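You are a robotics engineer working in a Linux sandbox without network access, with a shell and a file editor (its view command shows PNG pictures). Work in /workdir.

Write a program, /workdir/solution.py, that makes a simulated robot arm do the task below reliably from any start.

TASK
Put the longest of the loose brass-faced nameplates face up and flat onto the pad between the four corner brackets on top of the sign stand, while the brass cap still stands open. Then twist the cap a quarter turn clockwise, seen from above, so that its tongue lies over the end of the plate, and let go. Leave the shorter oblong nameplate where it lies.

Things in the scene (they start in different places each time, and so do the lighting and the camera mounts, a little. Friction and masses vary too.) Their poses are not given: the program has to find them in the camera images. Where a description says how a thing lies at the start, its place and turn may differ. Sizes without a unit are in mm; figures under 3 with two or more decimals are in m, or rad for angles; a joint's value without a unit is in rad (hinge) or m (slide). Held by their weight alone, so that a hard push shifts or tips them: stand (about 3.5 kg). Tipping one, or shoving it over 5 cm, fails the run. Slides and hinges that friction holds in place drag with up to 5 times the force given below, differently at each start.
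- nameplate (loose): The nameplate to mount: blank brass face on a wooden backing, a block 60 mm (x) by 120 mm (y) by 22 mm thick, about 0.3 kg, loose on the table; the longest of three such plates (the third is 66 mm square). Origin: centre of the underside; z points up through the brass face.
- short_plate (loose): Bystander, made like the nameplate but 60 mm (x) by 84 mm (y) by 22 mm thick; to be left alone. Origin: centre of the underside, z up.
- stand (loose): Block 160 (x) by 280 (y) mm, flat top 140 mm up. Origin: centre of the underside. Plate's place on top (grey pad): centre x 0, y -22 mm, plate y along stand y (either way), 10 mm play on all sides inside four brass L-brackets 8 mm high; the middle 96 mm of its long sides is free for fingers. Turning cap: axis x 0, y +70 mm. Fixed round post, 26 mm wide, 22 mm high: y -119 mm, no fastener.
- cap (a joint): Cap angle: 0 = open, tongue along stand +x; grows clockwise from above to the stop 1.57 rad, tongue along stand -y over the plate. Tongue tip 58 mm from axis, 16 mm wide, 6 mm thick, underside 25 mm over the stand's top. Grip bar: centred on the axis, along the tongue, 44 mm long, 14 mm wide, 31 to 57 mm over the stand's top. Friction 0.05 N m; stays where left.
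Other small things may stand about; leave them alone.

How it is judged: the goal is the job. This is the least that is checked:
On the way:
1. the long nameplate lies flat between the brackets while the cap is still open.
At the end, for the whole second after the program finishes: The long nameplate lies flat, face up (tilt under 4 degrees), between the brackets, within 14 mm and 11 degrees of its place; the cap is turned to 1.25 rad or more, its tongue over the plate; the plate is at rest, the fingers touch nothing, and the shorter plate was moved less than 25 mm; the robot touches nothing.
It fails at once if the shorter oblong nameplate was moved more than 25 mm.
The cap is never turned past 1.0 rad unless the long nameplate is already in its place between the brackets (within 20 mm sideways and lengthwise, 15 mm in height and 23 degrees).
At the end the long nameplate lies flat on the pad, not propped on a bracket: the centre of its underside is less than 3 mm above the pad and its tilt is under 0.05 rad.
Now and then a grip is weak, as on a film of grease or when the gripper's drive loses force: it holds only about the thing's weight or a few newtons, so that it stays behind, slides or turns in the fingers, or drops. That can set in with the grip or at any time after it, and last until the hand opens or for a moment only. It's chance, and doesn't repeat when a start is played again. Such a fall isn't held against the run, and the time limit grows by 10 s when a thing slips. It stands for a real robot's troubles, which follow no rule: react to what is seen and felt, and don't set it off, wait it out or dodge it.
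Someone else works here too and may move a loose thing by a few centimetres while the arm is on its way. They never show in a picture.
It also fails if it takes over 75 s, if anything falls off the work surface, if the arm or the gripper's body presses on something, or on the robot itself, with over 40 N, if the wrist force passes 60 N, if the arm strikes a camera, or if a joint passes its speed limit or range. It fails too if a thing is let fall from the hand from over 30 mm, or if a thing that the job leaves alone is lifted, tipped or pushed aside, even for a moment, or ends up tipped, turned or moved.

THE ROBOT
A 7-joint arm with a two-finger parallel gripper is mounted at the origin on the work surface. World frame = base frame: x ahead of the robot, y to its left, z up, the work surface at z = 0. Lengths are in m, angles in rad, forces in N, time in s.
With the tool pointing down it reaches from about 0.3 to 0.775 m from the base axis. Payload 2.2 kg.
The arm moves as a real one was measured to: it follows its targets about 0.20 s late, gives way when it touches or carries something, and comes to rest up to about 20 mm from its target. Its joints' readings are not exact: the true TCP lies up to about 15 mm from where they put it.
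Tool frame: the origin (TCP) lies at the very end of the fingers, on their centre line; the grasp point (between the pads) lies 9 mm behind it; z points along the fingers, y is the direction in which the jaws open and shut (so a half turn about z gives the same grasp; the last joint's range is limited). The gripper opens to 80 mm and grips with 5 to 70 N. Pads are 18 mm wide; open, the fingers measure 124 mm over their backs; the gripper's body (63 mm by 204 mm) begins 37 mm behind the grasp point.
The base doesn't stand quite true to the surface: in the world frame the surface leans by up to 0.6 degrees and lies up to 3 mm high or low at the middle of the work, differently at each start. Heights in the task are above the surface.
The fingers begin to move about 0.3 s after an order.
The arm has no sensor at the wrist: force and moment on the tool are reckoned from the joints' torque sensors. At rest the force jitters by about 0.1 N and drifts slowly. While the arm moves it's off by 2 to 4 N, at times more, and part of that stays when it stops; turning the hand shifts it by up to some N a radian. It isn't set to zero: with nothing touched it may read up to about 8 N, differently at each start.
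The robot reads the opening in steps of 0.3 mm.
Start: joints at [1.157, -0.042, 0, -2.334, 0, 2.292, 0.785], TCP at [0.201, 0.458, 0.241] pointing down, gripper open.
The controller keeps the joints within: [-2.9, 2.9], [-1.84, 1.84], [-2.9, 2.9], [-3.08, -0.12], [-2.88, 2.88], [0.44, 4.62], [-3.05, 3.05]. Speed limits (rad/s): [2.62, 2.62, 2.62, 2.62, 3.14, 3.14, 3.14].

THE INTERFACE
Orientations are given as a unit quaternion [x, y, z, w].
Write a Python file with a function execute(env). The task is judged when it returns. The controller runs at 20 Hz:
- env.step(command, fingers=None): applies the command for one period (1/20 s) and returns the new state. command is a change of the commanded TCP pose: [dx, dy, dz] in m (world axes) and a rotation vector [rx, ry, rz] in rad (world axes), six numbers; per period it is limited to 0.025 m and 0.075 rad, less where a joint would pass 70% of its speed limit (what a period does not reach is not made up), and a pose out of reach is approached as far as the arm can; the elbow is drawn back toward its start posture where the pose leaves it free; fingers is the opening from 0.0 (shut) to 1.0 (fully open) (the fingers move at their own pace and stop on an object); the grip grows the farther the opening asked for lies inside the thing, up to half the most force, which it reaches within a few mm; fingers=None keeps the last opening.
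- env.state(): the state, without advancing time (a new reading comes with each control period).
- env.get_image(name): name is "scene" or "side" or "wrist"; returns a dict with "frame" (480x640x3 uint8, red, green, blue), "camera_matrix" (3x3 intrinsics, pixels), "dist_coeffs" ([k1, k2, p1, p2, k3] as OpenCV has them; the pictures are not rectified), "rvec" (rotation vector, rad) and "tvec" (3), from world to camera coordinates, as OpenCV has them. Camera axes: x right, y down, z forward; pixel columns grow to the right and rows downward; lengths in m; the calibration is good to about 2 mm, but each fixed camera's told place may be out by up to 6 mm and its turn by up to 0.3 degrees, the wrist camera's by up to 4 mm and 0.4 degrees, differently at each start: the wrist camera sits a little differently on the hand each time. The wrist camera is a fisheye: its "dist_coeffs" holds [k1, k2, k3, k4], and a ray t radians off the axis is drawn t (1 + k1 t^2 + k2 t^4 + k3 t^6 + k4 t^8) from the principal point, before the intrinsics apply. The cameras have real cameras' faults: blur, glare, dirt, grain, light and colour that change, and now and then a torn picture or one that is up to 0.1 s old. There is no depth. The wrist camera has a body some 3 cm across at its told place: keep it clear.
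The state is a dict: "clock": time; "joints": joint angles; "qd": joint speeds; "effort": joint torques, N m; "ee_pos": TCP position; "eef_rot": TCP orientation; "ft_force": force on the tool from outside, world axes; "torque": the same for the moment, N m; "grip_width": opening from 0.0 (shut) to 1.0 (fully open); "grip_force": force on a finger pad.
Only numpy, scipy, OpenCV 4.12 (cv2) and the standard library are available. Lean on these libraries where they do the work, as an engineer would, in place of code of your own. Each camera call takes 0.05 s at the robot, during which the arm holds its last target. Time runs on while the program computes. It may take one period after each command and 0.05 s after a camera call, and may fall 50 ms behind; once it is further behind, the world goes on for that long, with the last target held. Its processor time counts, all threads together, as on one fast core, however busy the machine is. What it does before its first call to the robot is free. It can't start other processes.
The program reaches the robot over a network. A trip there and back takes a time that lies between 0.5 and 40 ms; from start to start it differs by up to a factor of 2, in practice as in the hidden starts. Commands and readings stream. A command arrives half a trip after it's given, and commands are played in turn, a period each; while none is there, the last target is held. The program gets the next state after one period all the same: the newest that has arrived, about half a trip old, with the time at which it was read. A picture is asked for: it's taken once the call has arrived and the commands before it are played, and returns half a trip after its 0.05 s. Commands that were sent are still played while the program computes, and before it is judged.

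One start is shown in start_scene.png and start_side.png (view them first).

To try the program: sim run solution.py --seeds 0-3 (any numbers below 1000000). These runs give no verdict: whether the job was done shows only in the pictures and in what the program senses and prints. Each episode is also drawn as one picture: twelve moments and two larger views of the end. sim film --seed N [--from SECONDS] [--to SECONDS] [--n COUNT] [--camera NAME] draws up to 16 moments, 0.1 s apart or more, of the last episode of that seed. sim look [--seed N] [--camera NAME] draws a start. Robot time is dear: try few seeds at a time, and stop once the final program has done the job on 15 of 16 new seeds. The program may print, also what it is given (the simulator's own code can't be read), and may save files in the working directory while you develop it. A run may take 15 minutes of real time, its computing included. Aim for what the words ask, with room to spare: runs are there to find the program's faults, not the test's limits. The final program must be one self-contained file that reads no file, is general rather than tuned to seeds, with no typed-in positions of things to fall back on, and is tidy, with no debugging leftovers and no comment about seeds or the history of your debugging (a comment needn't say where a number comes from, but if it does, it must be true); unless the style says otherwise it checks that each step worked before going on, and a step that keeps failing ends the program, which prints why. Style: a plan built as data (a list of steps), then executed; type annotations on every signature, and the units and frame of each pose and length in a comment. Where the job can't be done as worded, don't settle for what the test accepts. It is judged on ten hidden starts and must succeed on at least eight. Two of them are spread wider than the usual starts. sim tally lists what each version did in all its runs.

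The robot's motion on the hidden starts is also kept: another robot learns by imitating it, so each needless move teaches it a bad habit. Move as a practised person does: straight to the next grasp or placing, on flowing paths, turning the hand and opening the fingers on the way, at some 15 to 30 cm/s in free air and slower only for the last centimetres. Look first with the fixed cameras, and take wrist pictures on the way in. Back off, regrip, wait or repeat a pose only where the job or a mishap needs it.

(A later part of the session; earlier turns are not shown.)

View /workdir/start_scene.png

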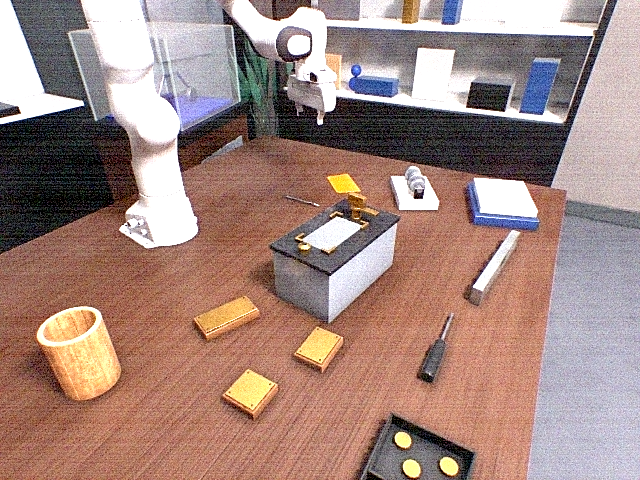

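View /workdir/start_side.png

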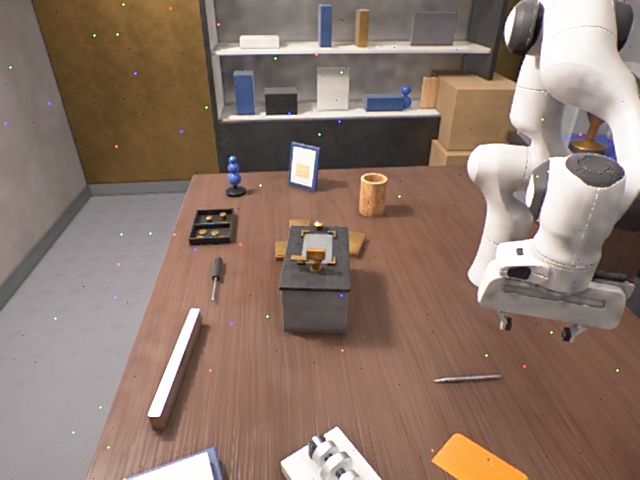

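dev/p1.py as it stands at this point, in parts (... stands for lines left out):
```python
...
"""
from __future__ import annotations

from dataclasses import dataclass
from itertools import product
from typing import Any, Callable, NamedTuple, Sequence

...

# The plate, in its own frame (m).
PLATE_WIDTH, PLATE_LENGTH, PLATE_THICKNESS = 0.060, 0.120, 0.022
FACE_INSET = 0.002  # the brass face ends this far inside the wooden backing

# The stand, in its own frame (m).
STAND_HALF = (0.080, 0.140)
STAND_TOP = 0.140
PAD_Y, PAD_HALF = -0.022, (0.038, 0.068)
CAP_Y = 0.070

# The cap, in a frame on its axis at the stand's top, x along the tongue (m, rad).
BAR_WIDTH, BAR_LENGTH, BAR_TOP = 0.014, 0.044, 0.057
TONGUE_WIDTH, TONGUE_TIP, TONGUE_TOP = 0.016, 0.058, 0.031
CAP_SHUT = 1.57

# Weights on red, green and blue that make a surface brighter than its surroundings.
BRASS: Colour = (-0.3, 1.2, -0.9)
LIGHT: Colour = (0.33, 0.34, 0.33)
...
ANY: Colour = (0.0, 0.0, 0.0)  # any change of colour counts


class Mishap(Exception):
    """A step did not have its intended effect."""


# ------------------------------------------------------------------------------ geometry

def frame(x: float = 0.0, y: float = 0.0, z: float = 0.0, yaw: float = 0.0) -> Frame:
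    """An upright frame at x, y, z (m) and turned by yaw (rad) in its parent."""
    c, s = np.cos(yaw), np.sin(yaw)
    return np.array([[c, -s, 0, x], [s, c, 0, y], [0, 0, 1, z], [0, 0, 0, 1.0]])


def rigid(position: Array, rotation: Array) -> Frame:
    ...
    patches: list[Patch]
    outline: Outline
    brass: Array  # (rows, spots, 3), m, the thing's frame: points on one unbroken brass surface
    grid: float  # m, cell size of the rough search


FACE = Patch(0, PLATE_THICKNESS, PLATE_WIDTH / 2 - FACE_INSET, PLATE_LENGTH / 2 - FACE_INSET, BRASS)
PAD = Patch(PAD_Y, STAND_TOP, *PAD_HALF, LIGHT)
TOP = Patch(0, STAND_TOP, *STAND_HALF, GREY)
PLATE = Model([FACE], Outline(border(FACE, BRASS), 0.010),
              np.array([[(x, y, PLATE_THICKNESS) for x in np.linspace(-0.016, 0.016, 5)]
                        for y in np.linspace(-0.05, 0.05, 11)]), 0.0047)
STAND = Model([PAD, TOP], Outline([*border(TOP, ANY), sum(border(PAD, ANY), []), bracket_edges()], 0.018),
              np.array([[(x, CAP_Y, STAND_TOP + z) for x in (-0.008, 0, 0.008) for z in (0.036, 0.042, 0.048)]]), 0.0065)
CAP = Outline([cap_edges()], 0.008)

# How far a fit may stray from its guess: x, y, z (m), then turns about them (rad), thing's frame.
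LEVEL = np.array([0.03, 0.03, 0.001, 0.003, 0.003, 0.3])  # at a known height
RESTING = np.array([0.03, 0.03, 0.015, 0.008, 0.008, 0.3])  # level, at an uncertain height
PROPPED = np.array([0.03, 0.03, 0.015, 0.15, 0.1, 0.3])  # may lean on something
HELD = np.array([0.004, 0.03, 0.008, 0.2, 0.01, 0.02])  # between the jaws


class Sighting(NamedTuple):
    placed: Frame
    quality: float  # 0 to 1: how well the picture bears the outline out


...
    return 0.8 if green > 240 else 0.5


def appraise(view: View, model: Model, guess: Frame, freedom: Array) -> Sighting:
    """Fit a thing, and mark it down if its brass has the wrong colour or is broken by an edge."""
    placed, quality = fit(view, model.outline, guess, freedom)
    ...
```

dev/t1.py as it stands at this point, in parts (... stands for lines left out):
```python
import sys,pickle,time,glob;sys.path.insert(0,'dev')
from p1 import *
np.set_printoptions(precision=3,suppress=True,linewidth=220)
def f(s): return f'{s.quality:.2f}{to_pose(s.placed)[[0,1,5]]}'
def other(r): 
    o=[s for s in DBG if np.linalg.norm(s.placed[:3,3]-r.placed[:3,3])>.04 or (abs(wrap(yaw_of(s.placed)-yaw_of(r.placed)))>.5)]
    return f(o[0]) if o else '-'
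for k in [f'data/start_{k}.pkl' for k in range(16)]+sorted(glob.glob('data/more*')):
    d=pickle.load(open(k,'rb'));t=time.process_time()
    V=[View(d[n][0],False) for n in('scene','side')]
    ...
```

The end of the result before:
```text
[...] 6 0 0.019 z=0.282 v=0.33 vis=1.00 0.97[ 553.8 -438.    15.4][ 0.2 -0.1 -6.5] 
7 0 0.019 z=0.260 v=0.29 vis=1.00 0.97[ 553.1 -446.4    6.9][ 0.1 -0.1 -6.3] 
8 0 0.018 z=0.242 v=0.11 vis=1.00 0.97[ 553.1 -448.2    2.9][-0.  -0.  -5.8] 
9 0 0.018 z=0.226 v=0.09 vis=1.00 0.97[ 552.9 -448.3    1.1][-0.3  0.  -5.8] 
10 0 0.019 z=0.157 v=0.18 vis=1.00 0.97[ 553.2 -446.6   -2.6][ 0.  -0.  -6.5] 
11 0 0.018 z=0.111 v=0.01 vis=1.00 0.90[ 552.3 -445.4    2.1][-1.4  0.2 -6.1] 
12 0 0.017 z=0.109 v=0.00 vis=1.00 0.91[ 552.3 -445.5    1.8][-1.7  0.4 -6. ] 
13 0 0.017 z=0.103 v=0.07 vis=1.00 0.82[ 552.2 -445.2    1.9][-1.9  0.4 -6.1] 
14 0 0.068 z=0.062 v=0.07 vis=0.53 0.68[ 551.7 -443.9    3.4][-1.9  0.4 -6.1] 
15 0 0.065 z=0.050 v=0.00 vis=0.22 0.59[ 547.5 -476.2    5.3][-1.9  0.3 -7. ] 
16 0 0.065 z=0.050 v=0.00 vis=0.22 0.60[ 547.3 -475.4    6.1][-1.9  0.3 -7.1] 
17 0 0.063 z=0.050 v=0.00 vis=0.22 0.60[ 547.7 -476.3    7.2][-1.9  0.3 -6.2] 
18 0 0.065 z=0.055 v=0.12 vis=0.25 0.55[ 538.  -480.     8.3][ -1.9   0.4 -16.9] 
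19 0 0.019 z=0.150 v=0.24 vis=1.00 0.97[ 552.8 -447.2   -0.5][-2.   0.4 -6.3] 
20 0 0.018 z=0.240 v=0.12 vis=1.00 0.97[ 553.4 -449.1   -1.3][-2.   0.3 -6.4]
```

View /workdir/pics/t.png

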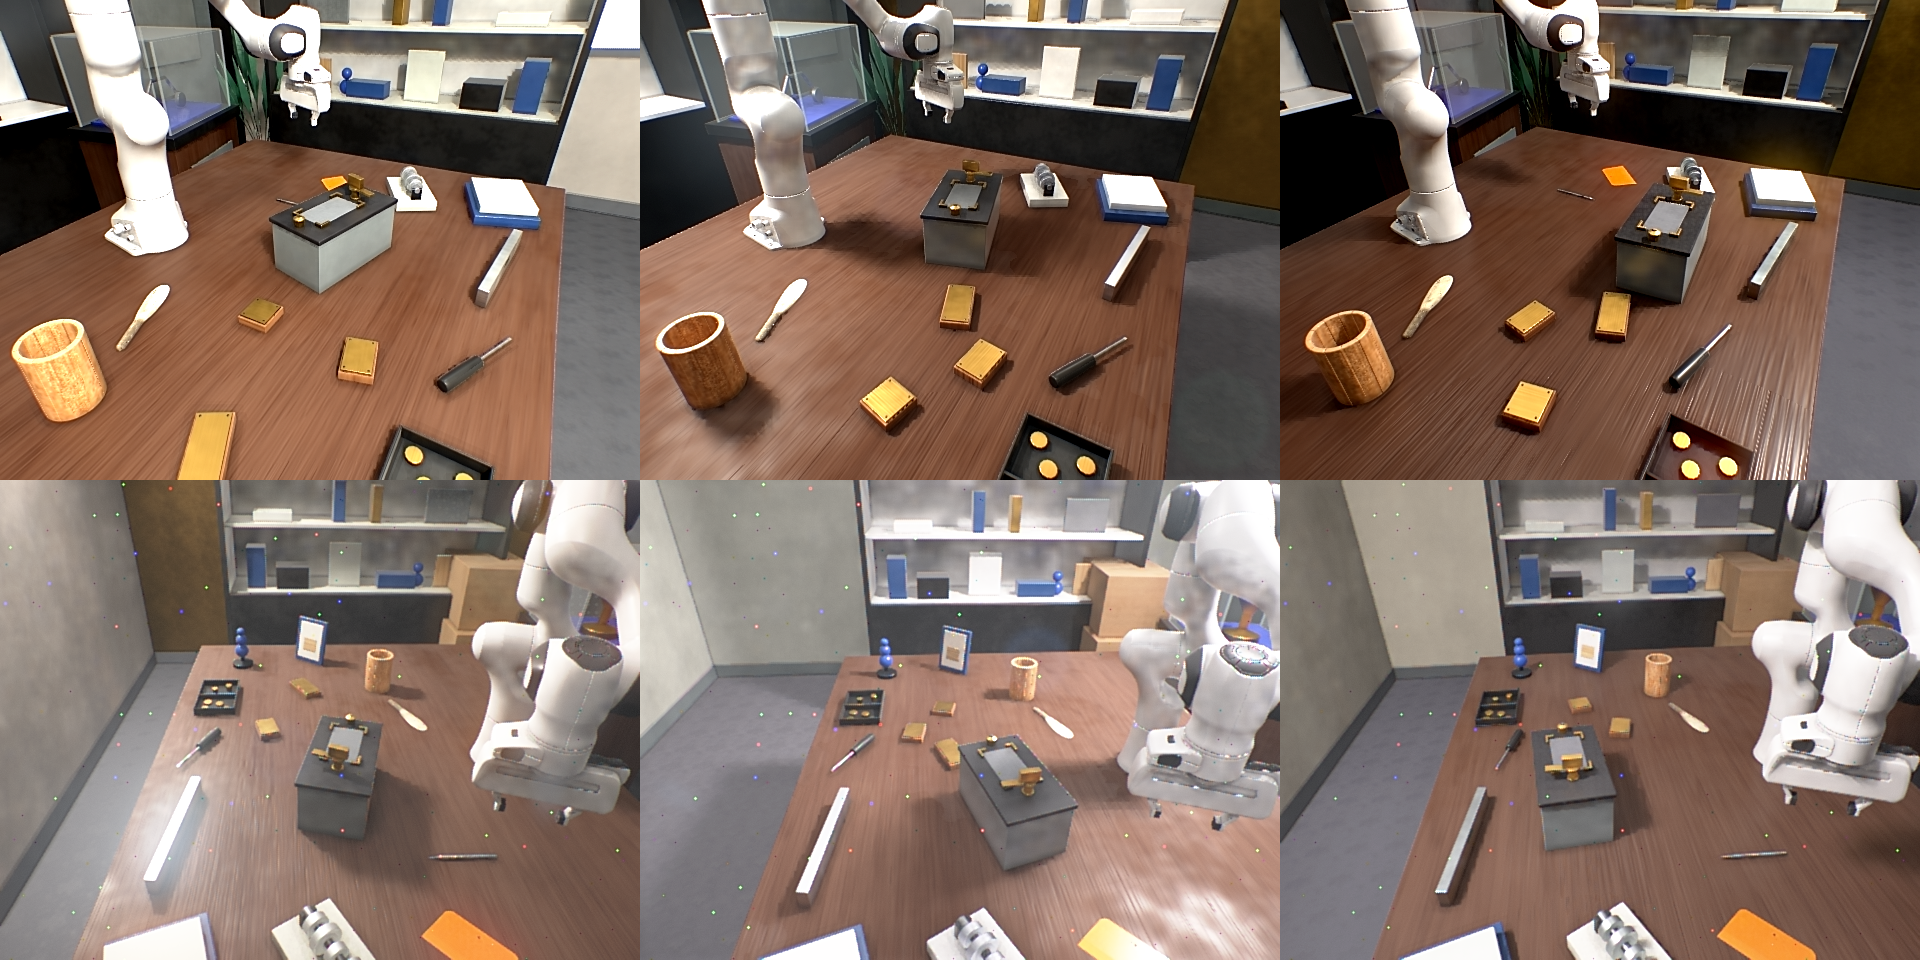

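```bash
cd /workdir; python3 - <<'E'
s=open('dev/p1.py').read()
s=s[:s.index('def appraise')]
s=s.replace('''    grid: float  # m, cell size of the rough search
''','''    grid: float  # m, cell size of the rough search
    rivals: Sequence[Outline] = ()  # look-alikes, in the thing's frame
''')
a=s.index('PLATE = Model(');b=s.index('CAP = Outline')
s=s[:a]+'''SHORTFALL = (PLATE_LENGTH - SHORT_LENGTH) / 2  # m
PLATE = Model(
    patches=[FACE],
    outline=Outline(border(FACE, BRASS), 0.010),
    brass=np.array([[(x, y, PLATE_THICKNESS) for x in np.linspace(-0.016, 0.016, 5)]
                    for y in np.linspace(-0.05, 0.05, 11)]),
    grid=0.0047,
    rivals=[Outline(border(FACE._replace(y=y, half_y=FACE.half_y - SHORTFALL), BRASS), 0.010)
            for y in (-SHORTFALL, SHORTFALL)])
STAND = Model(
    patches=[PAD, TOP],
    outline=Outline([*border(TOP, ANY), sum(border(PAD, ANY), []), bracket_edges()], 0.018),
    brass=np.array([[(x, CAP_Y, STAND_TOP + z) for x in (-0.008, 0, 0.008) for z in (0.036, 0.042, 0.048)]]),
    grid=0.0065)
'''+s[b:]
s=s.replace('''FACE_INSET = 0.002''','''SHORT_LENGTH = 0.084  # of the oblong plate that must stay where it is
FACE_INSET = 0.002''')
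s=s.replace('''CAP_Y = 0.070
''','''BRACKET_HALF = (0.040, 0.070)  # inside the brackets, from the pad's centre
POST_HEIGHT = 0.022
CAP_Y = 0.070
''')
s=s.replace("RESTING = np.array([0.03, 0.03, 0.015, 0.008, 0.008, 0.3])","RESTING = np.array([0.03, 0.03, 0.015, 0.012, 0.012, 0.3])")
s=s.replace('''

class Sighting''','''
# Qualities of a sighting.
SURE = 0.86  # every side of the outline is borne out
GOOD = 0.73  # at most one side is out of sight
LIKELY = 0.55  # worth flying to, for the wrist camera to confirm


class Sighting''')
s=s.replace('''# Weights on red''','''# The robot (m, rad, s).
PERIOD = 0.05
MAX_OPENING = 0.080
REACH = (0.27, 0.82)  # things are looked for between these distances from the base axis
WRIST_LIMIT = 2.95  # of the last joint, with some room
WRIST_ZERO = 0.785  # last joint when the hand's x points away from the base

# Weights on red''')
s=s.replace("from dataclasses import dataclass\n","from collections import Counter, deque\n")
s=s.replace('''class Mishap(Exception):
    """A step did not have its intended effect."""
''','''class Mishap(Exception):
    """A step did not have its intended effect."""


class PlateAstray(Mishap):
    """The plate is not where it was thought to be."""


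class StandAstray(Mishap):
    """The stand is not where it was thought to be."""
''')
open('dev/p1b.py','w').write(s)
E
cat > dev/p2.py <<'E'
def appraise(view: View, model: Model, guess: Frame, freedom: Array) -> Sighting:
    """Fit a thing; mark it down if its brass is off colour or broken, or a look-alike fits too."""
    placed, quality = fit(view, model.outline, guess, freedom)
    points = apply(placed, model.brass)
    pixels = view.pixels(points)
    rows = np.median(view.colours(pixels), axis=1)[view.shows(points, pixels).mean(1) > 0.7]
    if len(rows) == 0:
        return Sighting(placed, 0.9 * quality)
    typical = np.median(rows, axis=0)
    jump = np.linalg.norm(np.diff(rows, axis=0), axis=1).max(initial=0) / (np.linalg.norm(typical) + 1)
    rating = quality * brassiness(typical) * np.clip(1.6 - 4 * jump, 0.4, 1)
    if rating > LIKELY and any(fit(view, rival, placed, freedom).quality > SURE for rival in model.rivals):
        rating /= 2
    return Sighting(placed, rating)


def in_sight(view: View, outline: Outline, placed: Frame) -> float:
    """The share of an outline that the camera can see."""
    points = apply(placed, outline.points[:, 2])
    return float(view.shows(points, view.pixels(points)).mean())


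def locate(views: Sequence[View], model: Model, around: Frame, reach: float, freedom: Array) -> Sighting:
    """The best match, at any yaw, within reach (m) of `around`, judged by all views together."""
    yaws = np.arange(0, np.pi if model is PLATE else 2 * np.pi, np.pi / 20)
    best = Sighting(around, 0.0)
    for view in views:
        for guess in search(view, model, around, reach, yaws, 5):
            if not REACH[0] < np.hypot(*guess[:2, 3]) < REACH[1]:
                continue
            placed, quality = appraise(view, model, guess, freedom)
            if quality < max(0.7 * best.quality, 0.3):
                continue
            opinions, weights = [], []
            for other in views:
                share = in_sight(other, model.outline, placed)
                if other is view or share > 0.6:
                    opinions.append(quality if other is view else appraise(other, model, placed, freedom).quality)
                    weights.append(share ** 2 / np.linalg.norm(other.camera[:3, 3] - placed[:3, 3]) ** 3 + 1e-6)
            quality = float(np.average(opinions, weights=weights))
            if quality > best.quality:
                best = Sighting(placed, quality)
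            if quality > SURE:
                return best
        if best.quality > GOOD:
            break
    return best


def cap_angle(view: View, stand: Frame) -> float | None:
    """The cap's angle (rad), or None if the picture does not show it well."""
    angles = np.arange(-0.12, CAP_SHUT + 0.15, 0.06)
    offsets = np.tile([-0.8, 0.0, 0.8], (len(CAP.points), 1))
    scores = []
    for angle in angles:
        strength, _, _, seen = view.edge_strength(CAP, cap_frame(stand, angle), offsets)
        peak = strength.max(1)
        scores.append((seen * peak / (peak + 20)).sum() / (seen.sum() + 2))
    best = int(np.argmax(scores))
    if in_sight(view, CAP, cap_frame(stand, angles[best])) < 0.6 or scores[best] < np.median(scores) + 0.12:
        return None
    near = slice(max(best - 1, 0), best + 2)
    return float(np.average(angles[near], weights=np.maximum(scores[near] - np.median(scores), 0)))


class Track:
    """Where a thing is thought to be, kept up to date from wrist pictures."""

    def __init__(self, model: Model, placed: Frame, freedom: Array = RESTING) -> None:
        self.model, self.placed, self.freedom = model, placed, freedom
        self.seen_at = -np.inf  # s, clock of the last good sighting
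        self.confirmed = False  # whether the wrist camera has seen its whole outline
        self.heights: deque[float] = deque(maxlen=3)  # m, world

    def update(self, view: View, clock: float) -> bool:
        """Look for the thing at and near its place; say whether it was found."""
        outline = self.model.outline
        if in_sight(view, outline, self.placed) < 0.3:
            return False
        best = fit(view, outline, self.placed, self.freedom)
        if best.quality < SURE:
            for guess in search(view, self.model, self.placed, 0.06, np.linspace(-0.45, 0.45, 7), 1):
                other = fit(view, outline, guess, self.freedom)
                if other.quality > best.quality + 0.03:
                    best = other
        if best.quality < GOOD:
            return False
        # A stale picture taken while descending errs in height, so one picture does not decide it.
        self.heights.append(best.placed[2, 3])
        self.placed = best.placed
        self.placed[2, 3] = np.median(self.heights) if len(self.heights) == 3 else self.heights[-1]
        self.seen_at = clock
        self.confirmed |= best.quality > SURE
        return True


# -------------------------------------------------------------------------------- motion

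FREE_SPEED, VERTICAL_SPEED, FINAL_SPEED = 0.26, 0.14, 0.06  # m/s
TURN_SPEED = 1.1  # rad/s
FINAL_STRETCH = 0.02  # m, the end of a descent, taken at FINAL_SPEED
ROUNDING = 0.7  # s over which a path's corners, start and stop are spread
LAGS = np.linspace(0.16, 0.35, 5)  # s; the arm's pose is about the mean of its targets this long ago
PICTURE_GAP = 0.36  # s between wrist pictures on the move
PICTURE_LEAD = 0.045  # s; the target stands still for about twice this during a picture

# Points on the underside of the fingers, gripper body, wrist and camera (m, hand frame).
HAND_POINTS = np.array(
    [(x, y, 0.0) for x in (-0.01, 0.01) for y in np.linspace(-0.062, 0.062, 5)]
    + [(x, y, 0.046) for x in (-0.032, 0.032) for y in np.linspace(-0.102, 0.102, 9)]
    + [(0.048 * np.cos(a), 0.048 * np.sin(a), 0.105) for a in np.arange(12) * np.pi / 6]
    + [(x, y, 0.075) for x in (0.05, 0.085) for y in (0.0, 0.035)])
# Points on the plate's underside (m, plate frame).
PLATE_POINTS = np.array([(x, y, 0.0) for x in (-PLATE_WIDTH / 2, PLATE_WIDTH / 2)
                         for y in np.linspace(-PLATE_LENGTH / 2, PLATE_LENGTH / 2, 5)])


class Arm:
    """Makes the hand follow a reference pose, making up for the arm's sag and friction."""

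    def __init__(self, env: Any) -> None:
        self.env = env
        self.pose: Pose = np.zeros(6)  # as the joints read
        self.read(env.state())
        self.reference = self.pose.copy()
        self.target = self.pose.copy()
        self.bias: Pose = np.zeros(6)  # how far the hand settles from its target
        self.error: Pose = np.zeros(6)  # how far the hand is off its reference, lag aside
        self.opening = MAX_OPENING  # m, as ordered
        self.history = deque([np.r_[self.clock, self.target, self.reference]], maxlen=20)

    def read(self, state: dict[str, Any]) -> None:
        rotation = Rotation.from_quat(state["eef_rot"]).as_matrix() * (1, -1, -1)
        self.hand: Frame = rigid(state["ee_pos"], rotation)
        azimuth = np.arctan2(self.hand[1, 3], self.hand[0, 3])
        self.pose = to_pose(self.hand, WRIST_ZERO + azimuth - state["joints"][6])
        self.clock: float = state["clock"]
        self.force: Array = np.asarray(state["ft_force"])  # N, world
        self.width: float = state["grip_width"] * MAX_OPENING  # m
        self.squeeze: float = state["grip_force"]  # N

    def move(self, reference: Pose, correct: Sequence[float] = (1, 1, 1, 1, 1, 1)) -> None:
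        """Command one period. Only the axes flagged in `correct` learn their bias."""
        change = reference - self.bias - self.target
        target = self.target + np.r_[limited(change[:3], 0.0245), limited(change[3:], 0.073)]
        turn = Rotation.from_matrix(to_frame(target)[:3, :3] @ to_frame(self.target)[:3, :3].T)
        self.read(self.env.step(np.r_[target[:3] - self.target[:3], turn.as_rotvec()], self.opening / MAX_OPENING))
        self.reference, self.target = reference.copy(), target
        self.history.append(np.r_[self.clock, target, reference])
        times, *columns = np.array(self.history).T
        due = np.array([np.interp(self.clock - LAGS, times, column).mean() for column in columns])
        self.bias += 0.16 * np.array(correct) * (self.pose - due[:6] - self.bias)
        self.error = self.pose - due[6:]

    def wait(self, until: Callable[[], bool], most: float) -> bool:
        """Hold still until a condition is met, for at most `most` (s); say whether it was."""
        deadline = self.clock + most
        while not until() and self.clock < deadline:
            self.move(self.reference, (0, 0, 0, 0, 0, 0))
        return until()


class Path:
    """A smooth, timed motion along straight legs between poses."""

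    def __init__(self, corners: Sequence[Pose], speeds: Sequence[float]) -> None:
        legs = np.diff(corners, axis=0)
        spans = np.maximum(np.linalg.norm(legs[:, :3], axis=1) / speeds, abs(legs[:, 5]) / TURN_SPEED)
        knots = np.r_[0, np.cumsum(spans + 1e-6)]
        tick = 0.01  # s
        times = np.arange(-ROUNDING, knots[-1] + ROUNDING + tick, tick)
        window = np.hanning(round(ROUNDING / tick) + 1)
        self.poses = np.array([np.convolve(np.interp(times, knots, column), window / window.sum(), "valid")
                               for column in np.transpose(corners)]).T
        self.times = np.arange(len(self.poses)) * tick
        self.duration = self.times[-1] - 0.1  # s; by then the rest of the way is negligible

    def at(self, time: float) -> Pose:
        return np.array([np.interp(time, self.times, column) for column in self.poses.T])


def distance_outside(box: Box, points: Array) -> Array:
    """How far points (..., 3; m, world) lie outside a box, seen from above; 0 inside."""
    local = apply(np.linalg.inv(box.placed), points)[..., :2]
    return np.linalg.norm(local - np.clip(local, box.low[:2], box.high[:2]), axis=-1)


def route(start: Pose, goal: Pose, rise_to: float, drop: float, body: Array,
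          obstacles: Sequence[tuple[Box, float]]) -> Path:
    """Up to rise_to (m, world), over the obstacles on a taut line, and down the last `drop` (m).

    `body` holds the points (m, hand frame) that must pass each obstacle by its margin (m).
    """
    last = goal + (0, 0, min(FINAL_STRETCH, drop), 0, 0, 0)
    offset = goal - start
    if np.hypot(*offset[:2]) < 0.006 and abs(offset[5]) < 0.1 and start[2] < goal[2] + drop:
        return Path([start, goal], [FINAL_SPEED])
    shares = np.linspace(0, 1, 41)
    line = start + shares[:, None] * offset
    radius = np.hypot(line[:, 0], line[:, 1])
    line[:, :2] *= np.maximum(1, min(0.36, radius[0], radius[-1]) / radius)[:, None]
    floor = np.full(len(line), -1.0)
    floor[[0, -1]] = max(start[2], rise_to), goal[2] + drop
    points = np.array([apply(frame(x, y, 0, yaw), body) for x, y, _, _, _, yaw in line])
    for box, margin in obstacles:
        needed = box.placed[2, 3] + box.high[2] + 0.025 - points[..., 2]
        floor = np.maximum(floor, np.where(distance_outside(box, points) < margin, needed, -1).max(1))
    hull = ConvexHull(np.r_[np.c_[shares, floor], [(0, -2), (1, -2)]]).vertices
    hull = np.sort(hull[hull < len(shares)])
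    line[:, 2] = np.interp(shares, shares[hull], floor[hull])
    low = goal + (0, 0, drop, 0, 0, 0)
    return Path([start, *line, low, last, goal], [0.2, *[FREE_SPEED] * len(line), VERTICAL_SPEED, FINAL_SPEED])


def descend(arm: Arm, path: Path, goal: Callable[[], Pose], gate: float, play: float,
            look: Callable[[], None], ready: Callable[[], bool], check: Callable[[float], bool]) -> None:
    """Fly a path that ends in a descent, bending it toward goal() as look() improves that.

    The hand only goes lower than `gate` (m) over the goal when ready() holds and it is
    within `play` (m) sideways. check(push) is asked every period, with the upward force (N)
    that has built up below the gate, and ends the motion by returning True.
    """
    gate_time = path.times[path.poses[:, 2] > path.poses[-1, 2] + gate].max(initial=0.0)
    shift: Pose = np.zeros(6)
    time, pace, waited, clock, looked_at = 0.0, 1.0 if gate_time > 0 else 0.0, 0.0, arm.clock - PERIOD, arm.clock
    lifts = deque([arm.force[2]], maxlen=8)
    cleared = False
    while time < path.duration:
        elapsed, clock = min(arm.clock - clock, 3 * PERIOD), arm.clock
        miss = goal() - path.poses[-1] - shift
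        shift += np.r_[limited(0.3 * miss[:3], 0.007), limited(0.3 * miss[3:], 0.04)]
        at_gate = time >= gate_time - 0.12 and not cleared
        if at_gate:
            off = miss + arm.error
            cleared = ready() and np.hypot(*off[:2]) + 0.04 * abs(off[5]) < play * (1 + waited / 2)
            waited += elapsed
            if waited > 2.5:
                raise Mishap("could not line up over the goal")
        pace += 0.4 * (float(cleared or not at_gate) - pace)
        time += pace * elapsed
        looking = not cleared and clock - looked_at > PICTURE_GAP - PERIOD
        arm.move(path.at(time + looking * pace * PICTURE_LEAD) + shift, (1, 1, not cleared, 1, 1, 1))
        if time < gate_time + 0.2:
            lifts.append(arm.force[2])
        if check(arm.force[2] - np.median(lifts) if cleared else 0.0):
            return
        if looking:
            looked_at = clock
            look()


def fly(arm: Arm, path: Path) -> None:
    """Follow a path through free air."""
    started = arm.clock - PERIOD
    while arm.clock - started < path.duration:
        arm.move(path.at(arm.clock - started))


# ------------------------------------------------------------------------------- the job

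GRASP_HEIGHT = 0.005  # m, TCP over the plate's underside
CAP_GRASP_HEIGHT = 0.039  # m, TCP over the stand's top
CAP_OPENING = 0.044  # m
SQUEEZE = 0.010  # m, how far inside a thing the jaws are ordered
LOOKOUT_HEIGHT = 0.30  # m, world
FRESH = 0.9  # s for which a sighting is relied on


class Job:
    """What is known of the scene, and the actions that the plan is made of."""

    def __init__(self, env: Any) -> None:
        self.env = env
        self.arm = Arm(env)
        self.mount: Frame = relative(self.arm.hand, View(env.get_image("wrist"), True).camera)  # in the hand frame
        self.fixed: list[View] = []  # the fixed cameras' pictures, until the arm has moved
        self.stand: Track | None = None
        self.plate: Track | None = None
        self.held: Frame | None = None  # the plate in the hand frame, while it is held
        self.seated = False
        self.cap_angle = 0.0  # rad

    # Seeing

    def wrist_view(self) -> tuple[View, Frame]:
        """A wrist picture, and the hand's frame that goes with it."""
        view = View(self.env.get_image("wrist"), True)
        hand = view.camera @ np.linalg.inv(self.mount)
        view.blockers = gripper_boxes(hand, self.arm.width)
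        return view, hand

    def fixed_views(self) -> list[View]:
        return [View(self.env.get_image(name), False) for name in ("scene", "side")]

    def plate_on_pad(self) -> bool:
        """Whether the plate's corners all lie inside the brackets, down on the pad."""
        corners = apply(relative(self.stand.placed, self.plate.placed), PLATE_POINTS) - (0, PAD_Y, STAND_TOP)
        return bool((abs(corners[:, :2]) < np.add(BRACKET_HALF, 0.002)).all() and abs(corners[:, 2].mean()) < 0.008)

    # Choosing poses

    def upright(self, position: Array, yaw: float) -> Pose:
        """A hand pose at position (m, world) and yaw (rad), square to the stand's top as seen."""
        return np.r_[position, np.clip(to_pose(self.stand.placed)[3:5], -0.05, 0.05), yaw]

    def grasp(self, near_yaw: float) -> tuple[Pose, float]:
        """The most central grasp of the plate near a yaw (rad) that clears the stand, and its room (m)."""
        plate, block = self.plate.placed, stand_box(self.stand.placed, STAND_TOP)
        yaw = near_yaw + wrap(yaw_of(plate) + np.pi / 2 - near_yaw, np.pi)
        options = []
        for slide in sorted(np.arange(-0.024, 0.025, 0.004), key=abs):
            position = apply(plate, np.array([0, slide, PLATE_THICKNESS / 2])) + (0, 0, GRASP_HEIGHT - PLATE_THICKNESS / 2)
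            points = apply(frame(*position, yaw), HAND_POINTS)
            low = points[:, 2] < block.placed[2, 3] + STAND_TOP - 0.005
            options.append((distance_outside(block, points[low]).min(initial=1.0), position))
            if options[-1][0] > 0.016:
                break
        room, position = max(options, key=lambda option: option[0])
        return self.upright(position, yaw), room

    def choose_yaw(self, stage: int) -> float:
        """The hand's yaw (rad) for grasping (stage 0), placing (1) or taking the cap (2).

        Each can be done two ways round. The stages ahead are chosen together, for little
        turning within the last joint's range, room beside the stand and a view of the tongue.
        """
        stand = self.stand.placed
        cap = cap_frame(stand, self.cap_angle)

        def ways(placed: Frame, angle: float, sweep: float = 0.0) -> list[float]:
            straight = WRIST_ZERO + np.arctan2(placed[1, 3], placed[0, 3])
            yaws = yaw_of(placed) + angle + np.pi * np.arange(-3, 4)
            return [yaw for yaw in yaws if max(abs(straight - yaw), abs(straight - yaw + sweep)) < WRIST_LIMIT]

        def cramped(room: float) -> float:
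            return float(np.interp(room, (0, 0.01, 0.03, 0.05), (40, 12, 5, 0)))

        stages = [[(yaw, 0.0) for yaw in ways(stand, np.pi / 2)],
                  [(yaw, 0.5 * (np.cos(yaw - yaw_of(cap)) < 0)) for yaw in ways(cap, 0, CAP_SHUT - self.cap_angle)]]
        if stage == 0:
            stages.insert(0, [(yaw, cramped(self.grasp(yaw)[1])) for yaw in ways(self.plate.placed, np.pi / 2)])
        else:
            stages = stages[stage - 1:]

        def cost(choice: Sequence[tuple[float, float]]) -> float:
            yaws, penalties = np.transpose(choice)
            return abs(np.diff(yaws, prepend=self.arm.reference[5])).sum() + penalties.sum()

        return min(product(*stages), key=cost)[0][0]

    def obstacles(self) -> list[tuple[Box, float]]:
        """The stand and its cap, each with the sideways margin (m) to pass it by."""
        stand = self.stand.placed
        if not self.stand.confirmed:
            return [(stand_box(stand, STAND_TOP + BAR_TOP + 0.01), 0.04)]
        return [(stand_box(stand, STAND_TOP + POST_HEIGHT), 0.03),
                *[(box, 0.012) for box in cap_boxes(cap_frame(stand, self.cap_angle))]]

    def rise_to_look(self, over: Array, yaw: float) -> None:
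        """Take the wrist camera high over a place (x, y; m, world), the hand at yaw (rad)."""
        start = self.arm.reference
        goal = np.r_[over, LOOKOUT_HEIGHT, 0, 0, yaw]
        up = np.r_[start[:2], max(start[2], LOOKOUT_HEIGHT - 0.03), start[3:]]
        fly(self.arm, Path([start, up, goal], [FREE_SPEED] * 2))
        self.arm.wait(lambda: np.linalg.norm(self.arm.pose[:3] - goal[:3]) < 0.012, 0.4)
        self.fixed = []

    # Actions

    def find_stand(self) -> None:
        if self.stand is None:
            self.fixed = self.fixed_views()
            placed, quality = locate(self.fixed, STAND, frame(0.45), 0.4, LEVEL)
        else:
            self.rise_to_look(self.arm.reference[:2], self.arm.reference[5])
            view, hand = self.wrist_view()
            if self.held is not None:
                view.blockers.append(plate_box(hand @ self.held, 0.002))
            placed, quality = locate([view], STAND, frame(*self.stand.placed[:3, 3]), 0.3, RESTING)
            if quality < LIKELY:
                placed, quality = locate(self.fixed_views(), STAND, frame(0.45), 0.4, LEVEL)
        if quality < 0.4:
            raise StandAstray("no camera shows the stand")
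        self.stand = Track(STAND, placed)

    def spot_plate(self) -> Sighting:
        """Search a wrist picture for the plate, on the table and on the stand's top."""
        view, hand = self.wrist_view()
        self.stand.update(view, self.arm.clock)
        stand = self.stand.placed
        view.blockers.append(stand_box(stand, STAND_TOP - 0.004))
        best = locate([view], PLATE, frame(*hand[:2, 3], stand[2, 3]), min(0.2 + 1.3 * hand[2, 3], 0.6), PROPPED)
        if best.quality < SURE and hand[2, 3] > STAND_TOP:
            on_top = locate([view], PLATE, stand @ frame(z=STAND_TOP + 0.004), 0.15, PROPPED)
            best = max(best, on_top, key=lambda sighting: sighting.quality)
        return best

    def find_plate(self) -> None:
        arm, stand = self.arm, self.stand.placed
        arm.opening = MAX_OPENING
        if self.plate is None:
            for view in self.fixed:
                view.blockers = [stand_box(stand, STAND_TOP)]
            placed, quality = locate(self.fixed, PLATE, frame(0.45), 0.6, LEVEL)
            if quality > LIKELY:
                self.plate = Track(PLATE, placed)
                return
            lookouts = [(stand[:2, 3], 0.0)]
        else:
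            arm.wait(lambda: arm.width > MAX_OPENING - 0.004, 1.0)
            lookouts = [None, (arm.reference[:2], arm.reference[5]), (apply(stand, np.array([0, -0.2, 0]))[:2], 0.0)]
        for lookout in lookouts:
            if lookout is not None:
                self.rise_to_look(*lookout)
            placed, quality = self.spot_plate()
            nearby = self.plate is not None and np.hypot(*(placed - self.plate.placed)[:2, 3]) < 0.04
            if quality > (GOOD if nearby or lookout is not None else SURE):
                self.plate = Track(PLATE, placed, PROPPED if placed[2, 2] < np.cos(0.07) else RESTING)
                self.plate.confirmed = nearby
                self.seated = self.plate_on_pad()
                return
        raise PlateAstray("no camera shows the long plate lying face up")

    def reach_plate(self) -> None:
        arm, plate = self.arm, self.plate
        goal, room = self.grasp(self.choose_yaw(0))
        if room < 0.004:
            raise PlateAstray("the plate lies too close to the stand to be grasped")
        misses = 0

        def look() -> None:
            nonlocal goal, misses
            near = np.linalg.norm(arm.pose[:3] - goal[:3]) < 0.36
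            over_stand = np.hypot(*(arm.hand - self.stand.placed)[:2, 3]) < 0.2 and not self.stand.confirmed
            if not (near or over_stand):
                return
            view, _ = self.wrist_view()
            if over_stand:
                self.stand.update(view, arm.clock)
            view.blockers.append(stand_box(self.stand.placed, STAND_TOP - 0.004))
            if near and plate.update(view, arm.clock):
                misses = 0
                goal, room = self.grasp(goal[5])
                if room < 0.004:
                    raise Mishap("the plate was moved too close to the stand for this grasp")
            elif near and in_sight(view, PLATE.outline, plate.placed) > 0.9:
                misses += 1
                if misses > 2:
                    raise PlateAstray("the long plate is not where it was seen")

        def check(push: float) -> bool:
            if push > 8 and arm.pose[2] > goal[2] + 0.009:
                self.back_off()
                raise PlateAstray("a finger landed on something")
            return push > 8

        path = route(arm.reference, goal, goal[2] + 0.045, 0.075, HAND_POINTS, self.obstacles())
        self.fixed = []
        descend(arm, path, lambda: goal, 0.032, 0.005, look,
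                lambda: plate.confirmed and arm.clock - plate.seen_at < FRESH, check)
        arm.reference[2] = max(arm.reference[2], min(arm.pose[2], goal[2] + 0.009) if arm.error[2] > 0.004 else -1)

    def back_off(self) -> None:
        start = self.arm.reference
        fly(self.arm, Path([start, start + (0, 0, 0.06, 0, 0, 0)], [0.2]))

    def grip(self, width: float) -> bool:
        """Close on something `width` (m) wide; say whether it is held firmly."""
        arm = self.arm
        arm.opening = width - SQUEEZE
        return arm.wait(lambda: arm.squeeze > 15 and abs(arm.width - width) < 0.003, 1.4)

    def release(self, opening: float) -> None:
        """Open the jaws toward `opening` (m) and return once they have let go."""
        arm = self.arm
        loose = arm.width + 0.003
        arm.opening = opening
        if not arm.wait(lambda: arm.width > min(loose, opening - 0.001), 1.5):
            raise Mishap("the jaws did not open")

    def grip_plate(self) -> None:
        if not self.grip(PLATE_WIDTH):
            raise PlateAstray(f"no firm grip: {self.arm.width * 1000:.0f} mm at {self.arm.squeeze:.0f} N")
        along, _, below = relative(self.arm.hand, self.plate.placed)[:3, 3]
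        self.held = frame(along, 0, below, np.pi / 2)

    def set_plate_down(self) -> None:
        arm, stand = self.arm, self.stand
        yaw = self.choose_yaw(1)
        overtravel = 0.005  # m aimed below the pad, to feel it
        stand.heights.clear()

        def flat() -> Pose:
            """The hand's pose with the plate flat in its place."""
            aligned = yaw + wrap(yaw_of(stand.placed) + np.pi / 2 - yaw, np.pi)
            pose = self.upright(apply(stand.placed, np.array([0, PAD_Y, STAND_TOP + PLATE_THICKNESS / 2])), aligned)
            pose[:3] -= to_frame(pose)[:3, :3] @ apply(self.held, np.array([0, 0, PLATE_THICKNESS / 2]))
            return pose

        def droop() -> float:
            """How far (m) the plate's low end hangs down after turning between the jaws."""
            return max(0.0, abs(self.held[2, 1]) * PLATE_LENGTH / 2 - 0.003)

        def goal() -> Pose:
            return flat() + (0, 0, droop() - overtravel, 0, 0, 0)

        def look() -> None:
            if np.hypot(*(arm.pose - goal())[:2]) > 0.22:
                return
            view, hand = self.wrist_view()
            self.follow_held_plate(view, hand)
            view.blockers.append(plate_box(hand @ self.held, 0.002))
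            stand.update(view, arm.clock)

        def landed(push: float) -> bool:
            nonlocal last_push
            last_push = push
            if arm.width < PLATE_WIDTH - 0.005:
                self.plate.placed, self.held = arm.hand @ self.held, None
                raise PlateAstray("the plate slipped out of the jaws")
            return push > (5 if arm.pose[2] < flat()[2] + 0.004 else 15)

        last_push = 0.0
        body = np.r_[HAND_POINTS, apply(self.held, PLATE_POINTS)]
        path = route(arm.reference, goal(), min(arm.reference[2] + 0.04, goal()[2] + 0.06), 0.06, body, self.obstacles())
        try:
            descend(arm, path, goal, 0.027, 0.005, look, lambda: arm.clock - stand.seen_at < FRESH, landed)
        except PlateAstray:
            raise
        except Mishap as mishap:
            raise StandAstray(str(mishap)) from mishap
        unloaded = arm.force[2] - last_push
        while not landed(arm.force[2] - unloaded):
            if arm.reference[2] < flat()[2] - 0.03:
                raise StandAstray("the plate did not meet the pad")
            arm.move(arm.reference - (0, 0, 0.03 * PERIOD, 0, 0, 0), (0, 0, 0, 0, 0, 0))
        arm.reference[2] = arm.pose[2] - 0.001

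    def follow_held_plate(self, view: View, hand: Frame) -> None:
        """Update how the plate sits between the jaws, where it may have slid or turned."""
        best = fit(view, PLATE.outline, hand @ self.held, HELD)
        for slide, pitch in ((0, 0.2), (0, -0.2), (0, 0.45), (0, -0.45), (0.02, 0), (-0.02, 0)):
            if best.quality > GOOD:
                break
            pivot = frame(z=0.009) @ to_frame(np.array([slide, 0, 0, 0, pitch, 0])) @ frame(z=-0.009)
            best = fit(view, PLATE.outline, hand @ pivot @ self.held, HELD)
        if best.quality > GOOD:
            self.held = relative(hand, best.placed)

    def release_plate(self) -> None:
        self.plate = Track(PLATE, self.arm.hand @ self.held)
        self.release(MAX_OPENING)
        self.held, self.seated = None, True

    def inspect_stand(self) -> tuple[bool | None, float | None]:
        """From one wrist picture: whether the plate is seated, and the cap's angle (rad); None if unseen."""
        arm = self.arm
        view, _ = self.wrist_view()
        gripper = view.blockers
        view.blockers = [*gripper, plate_box(self.plate.placed)]
        if not self.stand.update(view, arm.clock):
            return None, None
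        view.blockers = gripper
        angle = cap_angle(view, self.stand.placed)
        if angle is not None:
            self.cap_angle = angle
        view.blockers = [*gripper, *cap_boxes(cap_frame(self.stand.placed, self.cap_angle))]
        self.plate.heights.clear()
        return self.plate_on_pad() if self.plate.update(view, arm.clock) else None, angle

    def reach_cap(self) -> None:
        arm, stand = self.arm, self.stand
        yaw = self.choose_yaw(2)
        verdicts: list[bool] = []
        cap_seen_at = -np.inf

        def goal() -> Pose:
            cap = cap_frame(stand.placed, self.cap_angle)
            return self.upright(apply(cap, np.array([0, 0, CAP_GRASP_HEIGHT])), yaw + wrap(yaw_of(cap) - yaw, np.pi))

        def look() -> None:
            nonlocal cap_seen_at
            if arm.pose[2] < stand.placed[2, 3] + STAND_TOP + PLATE_THICKNESS:
                return
            seated, angle = self.inspect_stand()
            if angle is not None:
                cap_seen_at = arm.clock
            if seated is not None:
                verdicts.append(seated)
            if verdicts[-2:] == [False, False]:
                raise PlateAstray("the plate does not lie between the brackets")

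        def check(push: float) -> bool:
            if arm.pose[2] > goal()[2] - 0.012:
                arm.opening = CAP_OPENING
            if push > 8 and arm.pose[2] > goal()[2] + 0.006:
                self.back_off()
                raise Mishap("a finger landed on the cap")
            return push > 8

        path = route(arm.reference, goal(), goal()[2] + 0.005, 0.048, HAND_POINTS, self.obstacles())
        try:
            descend(arm, path, goal, 0.028, 0.004, look,
                    lambda: verdicts[-1:] == [True] and arm.clock - cap_seen_at < FRESH, check)
        except Mishap as mishap:
            if verdicts[-1:] == [True]:
                raise
            self.seated = False
            raise PlateAstray("the plate is not seen between the brackets") from mishap

    def turn_cap(self) -> None:
        arm = self.arm
        if not self.grip(BAR_WIDTH):
            self.release(CAP_OPENING)
            raise Mishap(f"no firm grip on the cap")
        start = arm.reference.copy()
        expected = start[5] - (CAP_SHUT - self.cap_angle)
        shut = expected + wrap(yaw_of(cap_frame(self.stand.placed, CAP_SHUT)) - expected, np.pi)
        path = Path([start, np.r_[start[:5], shut]], [FINAL_SPEED])
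        started, free, give = arm.clock - PERIOD, arm.force.copy(), np.zeros(6)
        while arm.clock - started < path.duration + 0.5 and arm.pose[5] > shut + 0.04:
            # Yield to sideways force, so that the hand turns about the cap's own axis.
            strain = (arm.force - free)[:2]
            give[:2] += 1e-4 * (strain - limited(strain, 5.0))
            arm.move(path.at(arm.clock - started) + give, (0, 0, 0, 0, 0, 1))
            if arm.width > BAR_WIDTH + 0.008:
                arm.reference[5] = arm.pose[5]
                break
        self.cap_angle = float(np.clip(CAP_SHUT - (arm.pose[5] - shut), 0, CAP_SHUT))

    def let_go_and_check(self) -> None:
        arm = self.arm
        self.release(CAP_OPENING)
        start = arm.reference
        fly(arm, Path([start, start + (0, 0, 0.07, 0, 0, 0)], [0.2]))
        for _ in range(4):
            seated, angle = self.inspect_stand()
            if seated and angle is not None and angle > CAP_SHUT - 0.17:
                return
        if angle is None:
            raise StandAstray("the cap is not to be seen")
        if angle <= CAP_SHUT - 0.17:
            raise Mishap(f"the cap stands at only {angle:.2f} rad")
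        raise Mishap("the plate is not seen under the tongue")


class Step(NamedTuple):
    name: str
    action: Callable[[Job], None]
    needed: Callable[[Job], bool]
    retry_from: str  # where to go on after a mishap that leaves the plate and stand in place


def always(job: Job) -> bool:
    return True


def plate_loose(job: Job) -> bool:
    return job.held is None and not job.seated


def plate_held(job: Job) -> bool:
    return job.held is not None


PLAN: list[Step] = [
    Step("find the stand", Job.find_stand, always, "find the stand"),
    Step("find the plate", Job.find_plate, plate_loose, "find the plate"),
    Step("reach for the plate", Job.reach_plate, plate_loose, "find the plate"),
    Step("grip the plate", Job.grip_plate, plate_loose, "find the plate"),
    Step("set the plate down", Job.set_plate_down, plate_held, "find the stand"),
    Step("release the plate", Job.release_plate, plate_held, "release the plate"),
    Step("reach for the cap", Job.reach_cap, always, "reach for the cap"),
    Step("turn the cap", Job.turn_cap, always, "reach for the cap"),
    Step("let go and check", Job.let_go_and_check, always, "reach for the cap"),
]
ATTEMPTS = 4  # per step


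def execute(env: Any) -> None:
    job = Job(env)
    names = [step.name for step in PLAN]
    failures: Counter[str] = Counter()
    index = 0
    while index < len(PLAN):
        step = PLAN[index]
        index += 1
        try:
            if step.needed(job):
                step.action(job)
        except Mishap as mishap:
            failures[step.name] += 1
            print(f"{job.arm.clock:.1f} s, {step.name}: {mishap}")
            if failures[step.name] == ATTEMPTS:
                print(f"Giving up: '{step.name}' failed {ATTEMPTS} times.")
                return
            resume = {PlateAstray: "find the plate", StandAstray: "find the stand"}.get(type(mishap), step.retry_from)
            index = names.index(resume)
    print(f"Done at {job.arm.clock:.1f} s: plate between the brackets, cap at {job.cap_angle:.2f} rad.")
E
cat dev/p1b.py dev/p2.py > solution.py
cat > dev/wrap.py <<'E'
import sys,pickle,time,traceback,numpy as np
sys.path.insert(0,'/workdir')
import solution as S
np.set_printoptions(precision=1,suppress=True,linewidth=200)
class Rec:
    def __init__(s,env): s.env=env;s.log=[];s.ims=[];s.job=None;s.phase='';s.ev=[]
    def state(s): return s.env.state()
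    def step(s,c,f=None):
        st=s.env.step(c,f);a=s.job.arm
        s.log.append((s.phase,st,a.reference.copy(),a.target.copy(),a.bias.copy(),a.error.copy(),f));return st
    def get_image(s,n):
        im=s.env.get_image(n);j=s.job
        s.ims.append((n,im,s.phase,j and dict(clock=j.arm.clock,width=j.arm.width,mount=j.mount,held=j.held,cap=j.cap_angle,stand=j.stand and j.stand.placed.copy(),plate=j.plate and j.plate.placed.copy())));return im
def execute(env):
    r=Rec(env);init=S.Job.__init__
    def i2(j,e): init(j,e);r.job=j
    S.Job.__init__=i2
    def w(st):
        def f(j):
            r.phase=st.name;r.ev.append((j.arm.clock,st.name));st.action(j)
        return st._replace(action=f)
    S.PLAN[:]=[w(s) for s in S.PLAN]
    fit=S.fit
    def fit2(v,o,g,fr):
        x=fit(v,o,g,fr);p=S.to_pose(x.placed)
        r.ev.append((r.job.arm.clock,f"   {'plate' if o is S.PLATE.outline else 'stand' if o is S.STAND.outline else 'rival'} q={x.quality:.2f}",p));return x
    S.fit=fit2
    ca=S.cap_angle
    def ca2(v,s):
        a=ca(v,s);r.ev.append((r.job.arm.clock,f'   cap {a}'));return a
    S.cap_angle=ca2
    try: S.execute(r)
    except Exception: print(traceback.format_exc())
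    k=f"{int(abs(r.ims[1][1]['tvec'][0])*1e7)}"
    j=r.job
    if j.plate: 
        p=S.to_pose(S.relative(j.stand.placed,j.plate.placed));print('rel',(p[:3]-(0,S.PAD_Y,S.STAND_TOP))*1e3,np.degrees(p[3:]))
    print('log',k,' '.join(f'{e[0]:.1f}' for e in r.ev if e[1][0]!=' '))
    pickle.dump((r.log,r.ims,r.ev),open(f'/workdir/data/run_{k}.pkl','wb'))
E
cat > dev/t1.py <<'E'
import sys,pickle,time,glob;sys.path.insert(0,'.')
from solution import *
np.set_printoptions(precision=3,suppress=True,linewidth=220)
def f(s): return f'{s.quality:.2f}{to_pose(s.placed)[[0,1,5]]}'
for k in [f'data/start_{k}.pkl' for k in range(16)]+sorted(glob.glob('data/more*')):
    d=pickle.load(open(k,'rb'));t=time.process_time()
    V=[View(d[n][0],False) for n in('scene','side')]
    S=locate(V,STAND,frame(.45,0),.4,LEVEL);t1=time.process_time()
    for v in V: v.blockers=[stand_box(S.placed,STAND_TOP)]
    P=locate(V,PLATE,frame(.45,0),.6,LEVEL)
    print(k[5:-4],round(t1-t,2),round(time.process_time()-t1,2),f(S),' | ',f(P))
E
OMP_NUM_THREADS=1 python3 dev/t1.py; sim run dev/wrap.py --seeds 3
```

```text
start_0 0.41 0.26 0.91[ 0.516  0.253 -0.276]  |  0.81[ 0.652 -0.136  0.28 ]
start_1 0.21 0.32 0.90[0.65  0.179 0.26 ]  |  0.78[ 0.446 -0.226  2.799]
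start_2 0.15 0.25 0.90[ 0.618  0.128 -0.23 ]  |  0.78[ 0.696 -0.106  2.895]
start_3 0.27 0.22 0.85[0.53  0.112 0.053]  |  0.97[ 0.467 -0.4   -0.075]
start_4 0.23 0.22 0.84[ 0.667  0.144 -0.258]  |  0.92[ 0.434 -0.056 -0.037]
start_5 0.22 0.29 0.91[ 0.483  0.123 -0.116]  |  0.78[ 0.479 -0.167  2.784]
start_6 0.26 0.21 0.77[ 0.547  0.044 -0.088]  |  0.93[ 0.539 -0.189  0.015]
start_7 0.13 0.21 0.90[ 0.538  0.267 -0.168]  |  0.97[ 0.396 -0.468 -0.047]
start_8 0.27 0.21 0.87[0.508 0.133 0.151]  |  0.97[ 0.549 -0.294  2.668]
start_9 0.27 0.48 0.82[0.651 0.206 0.17 ]  |  0.70[ 0.561 -0.043  0.743]
start_10 0.19 0.27 0.87[ 0.658  0.156 -0.229]  |  0.79[ 0.556 -0.135  0.131]
start_11 0.21 0.26 0.91[ 0.594  0.048 -0.284]  |  0.94[ 0.543 -0.433  3.041]
start_12 0.19 0.23 0.86[ 0.596  0.198 -0.23 ]  |  0.94[ 0.526 -0.2    2.769]
start_13 0.19 0.19 0.91[ 0.446  0.194 -0.14 ]  |  0.97[ 0.435 -0.099  0.123]
start_14 0.24 0.21 0.83[0.472 0.233 0.224]  |  0.97[ 0.586 -0.131 -0.095]
start_15 0.52 0.23 0.83[ 0.618  0.102 -0.272]  |  0.90[ 0.579 -0.15   2.982]
more_3969443 0.19 0.21 0.87[ 0.434  0.233 -0.229]  |  0.97[ 0.512 -0.271  0.221]
more_4043328 0.43 0.46 0.83[0.54  0.17  0.082]  |  0.71[ 0.376 -0.279  2.934]
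more_4055997 0.2 0.19 0.92[ 0.574  0.035 -0.016]  |  0.94[ 0.543 -0.326  0.176]
more_4063891 0.55 0.26 0.59[ 0.486  0.039 -0.089]  |  0.97[ 0.612 -0.192  0.256]
more_4091289 0.22 0.25 0.90[ 0.664  0.016 -0.103]  |  0.90[ 0.48  -0.258 -0.043]
more_4161260 0.18 0.18 0.88[ 0.464  0.111 -0.064]  |  0.88[ 0.407 -0.355  0.124]
more_4178595 0.24 0.2 0.77[ 0.541  0.078 -0.147]  |  0.97[ 0.603 -0.241  0.194]
more_4179175 0.2 0.3 0.90[ 0.632  0.105 -0.07 ]  |  0.78[ 0.527 -0.363  0.304]
more_4218511 0.25 0.17 0.83[ 0.508  0.248 -0.256]  |  0.97[ 0.547 -0.324  0.1  ]
more_4236271 0.37 0.24 0.64[0.459 0.128 0.137]  |  0.86[ 0.566 -0.304  2.861]
more_4236645 0.15 0.22 0.87[0.524 0.11  0.115]  |  0.97[ 0.47  -0.326  2.778]
more_4240364 0.17 0.19 0.94[0.596 0.141 0.093]  |  0.77[ 0.573 -0.095  0.332]
more_4255075 0.27 0.21 0.85[ 0.56   0.183 -0.278]  |  0.91[ 0.42  -0.093  0.182]
more_4270999 0.51 0.3 0.82[ 0.456  0.131 -0.269]  |  0.84[ 0.524 -0.413  0.485]
more_4275389 0.4 0.18 0.67[ 0.603  0.143 -0.119]  |  0.97[ 0.61  -0.106  0.12 ]
more_4318689 0.24 0.18 0.87[0.501 0.121 0.032]  |  0.94[ 0.389 -0.203  2.557]
more_4332001 0.18 0.23 0.89[ 0.423  0.047 -0.102]  |  0.82[ 0.605 -0.103  0.49 ]
more_4397699 0.46 0.23 0.60[0.425 0.185 0.278]  |  0.95[ 0.542 -0.08   0.353]
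more_4425222 0.19 0.22 0.92[0.57  0.198 0.014]  |  0.93[ 0.493 -0.199  2.622]
more_4429034 0.46 0.25 0.69[ 0.463  0.091 -0.149]  |  0.78[ 0.46  -0.26   0.063]
more_4499408 0.46 0.37 0.59[ 0.541  0.215 -0.263]  |  0.00[0.45 0.   0.  ]
more_4506104 0.23 0.2 0.80[ 0.441  0.183 -0.09 ]  |  0.97[ 0.427 -0.139  0.325]
more_4611507 0.23 0.21 0.89[ 0.55   0.132 -0.005]  |  0.97[ 0.627 -0.269  0.292]
more_4623175 0.47 0.23 0.85[0.374 0.245 0.092]  |  0.97[ 0.641 -0.218  0.317]
seed 3: ran (19.31 s, 0.17 s of it while the program computed)
  peaks (forces smoothed over 0.04 s; joint_speed as a share of its limit): {'wrist_N': 15.87, 'joint_speed': 0.48}; upsets: ['nameplate was moved 25 mm at 3.6 s']
  printed:
    Done at 17.9 s: plate between the brackets, cap at 1.55 rad.
    rel [ 5.  -1.9 -1.4] [  -1.1   -1.6 -179.9]
    log 4289919 0.0 0.0 0.0 5.3 5.9 10.0 10.5 13.8 16.5
seed 3 drawn, picture: /workdir/pics/film_44_3.png
1 run
```

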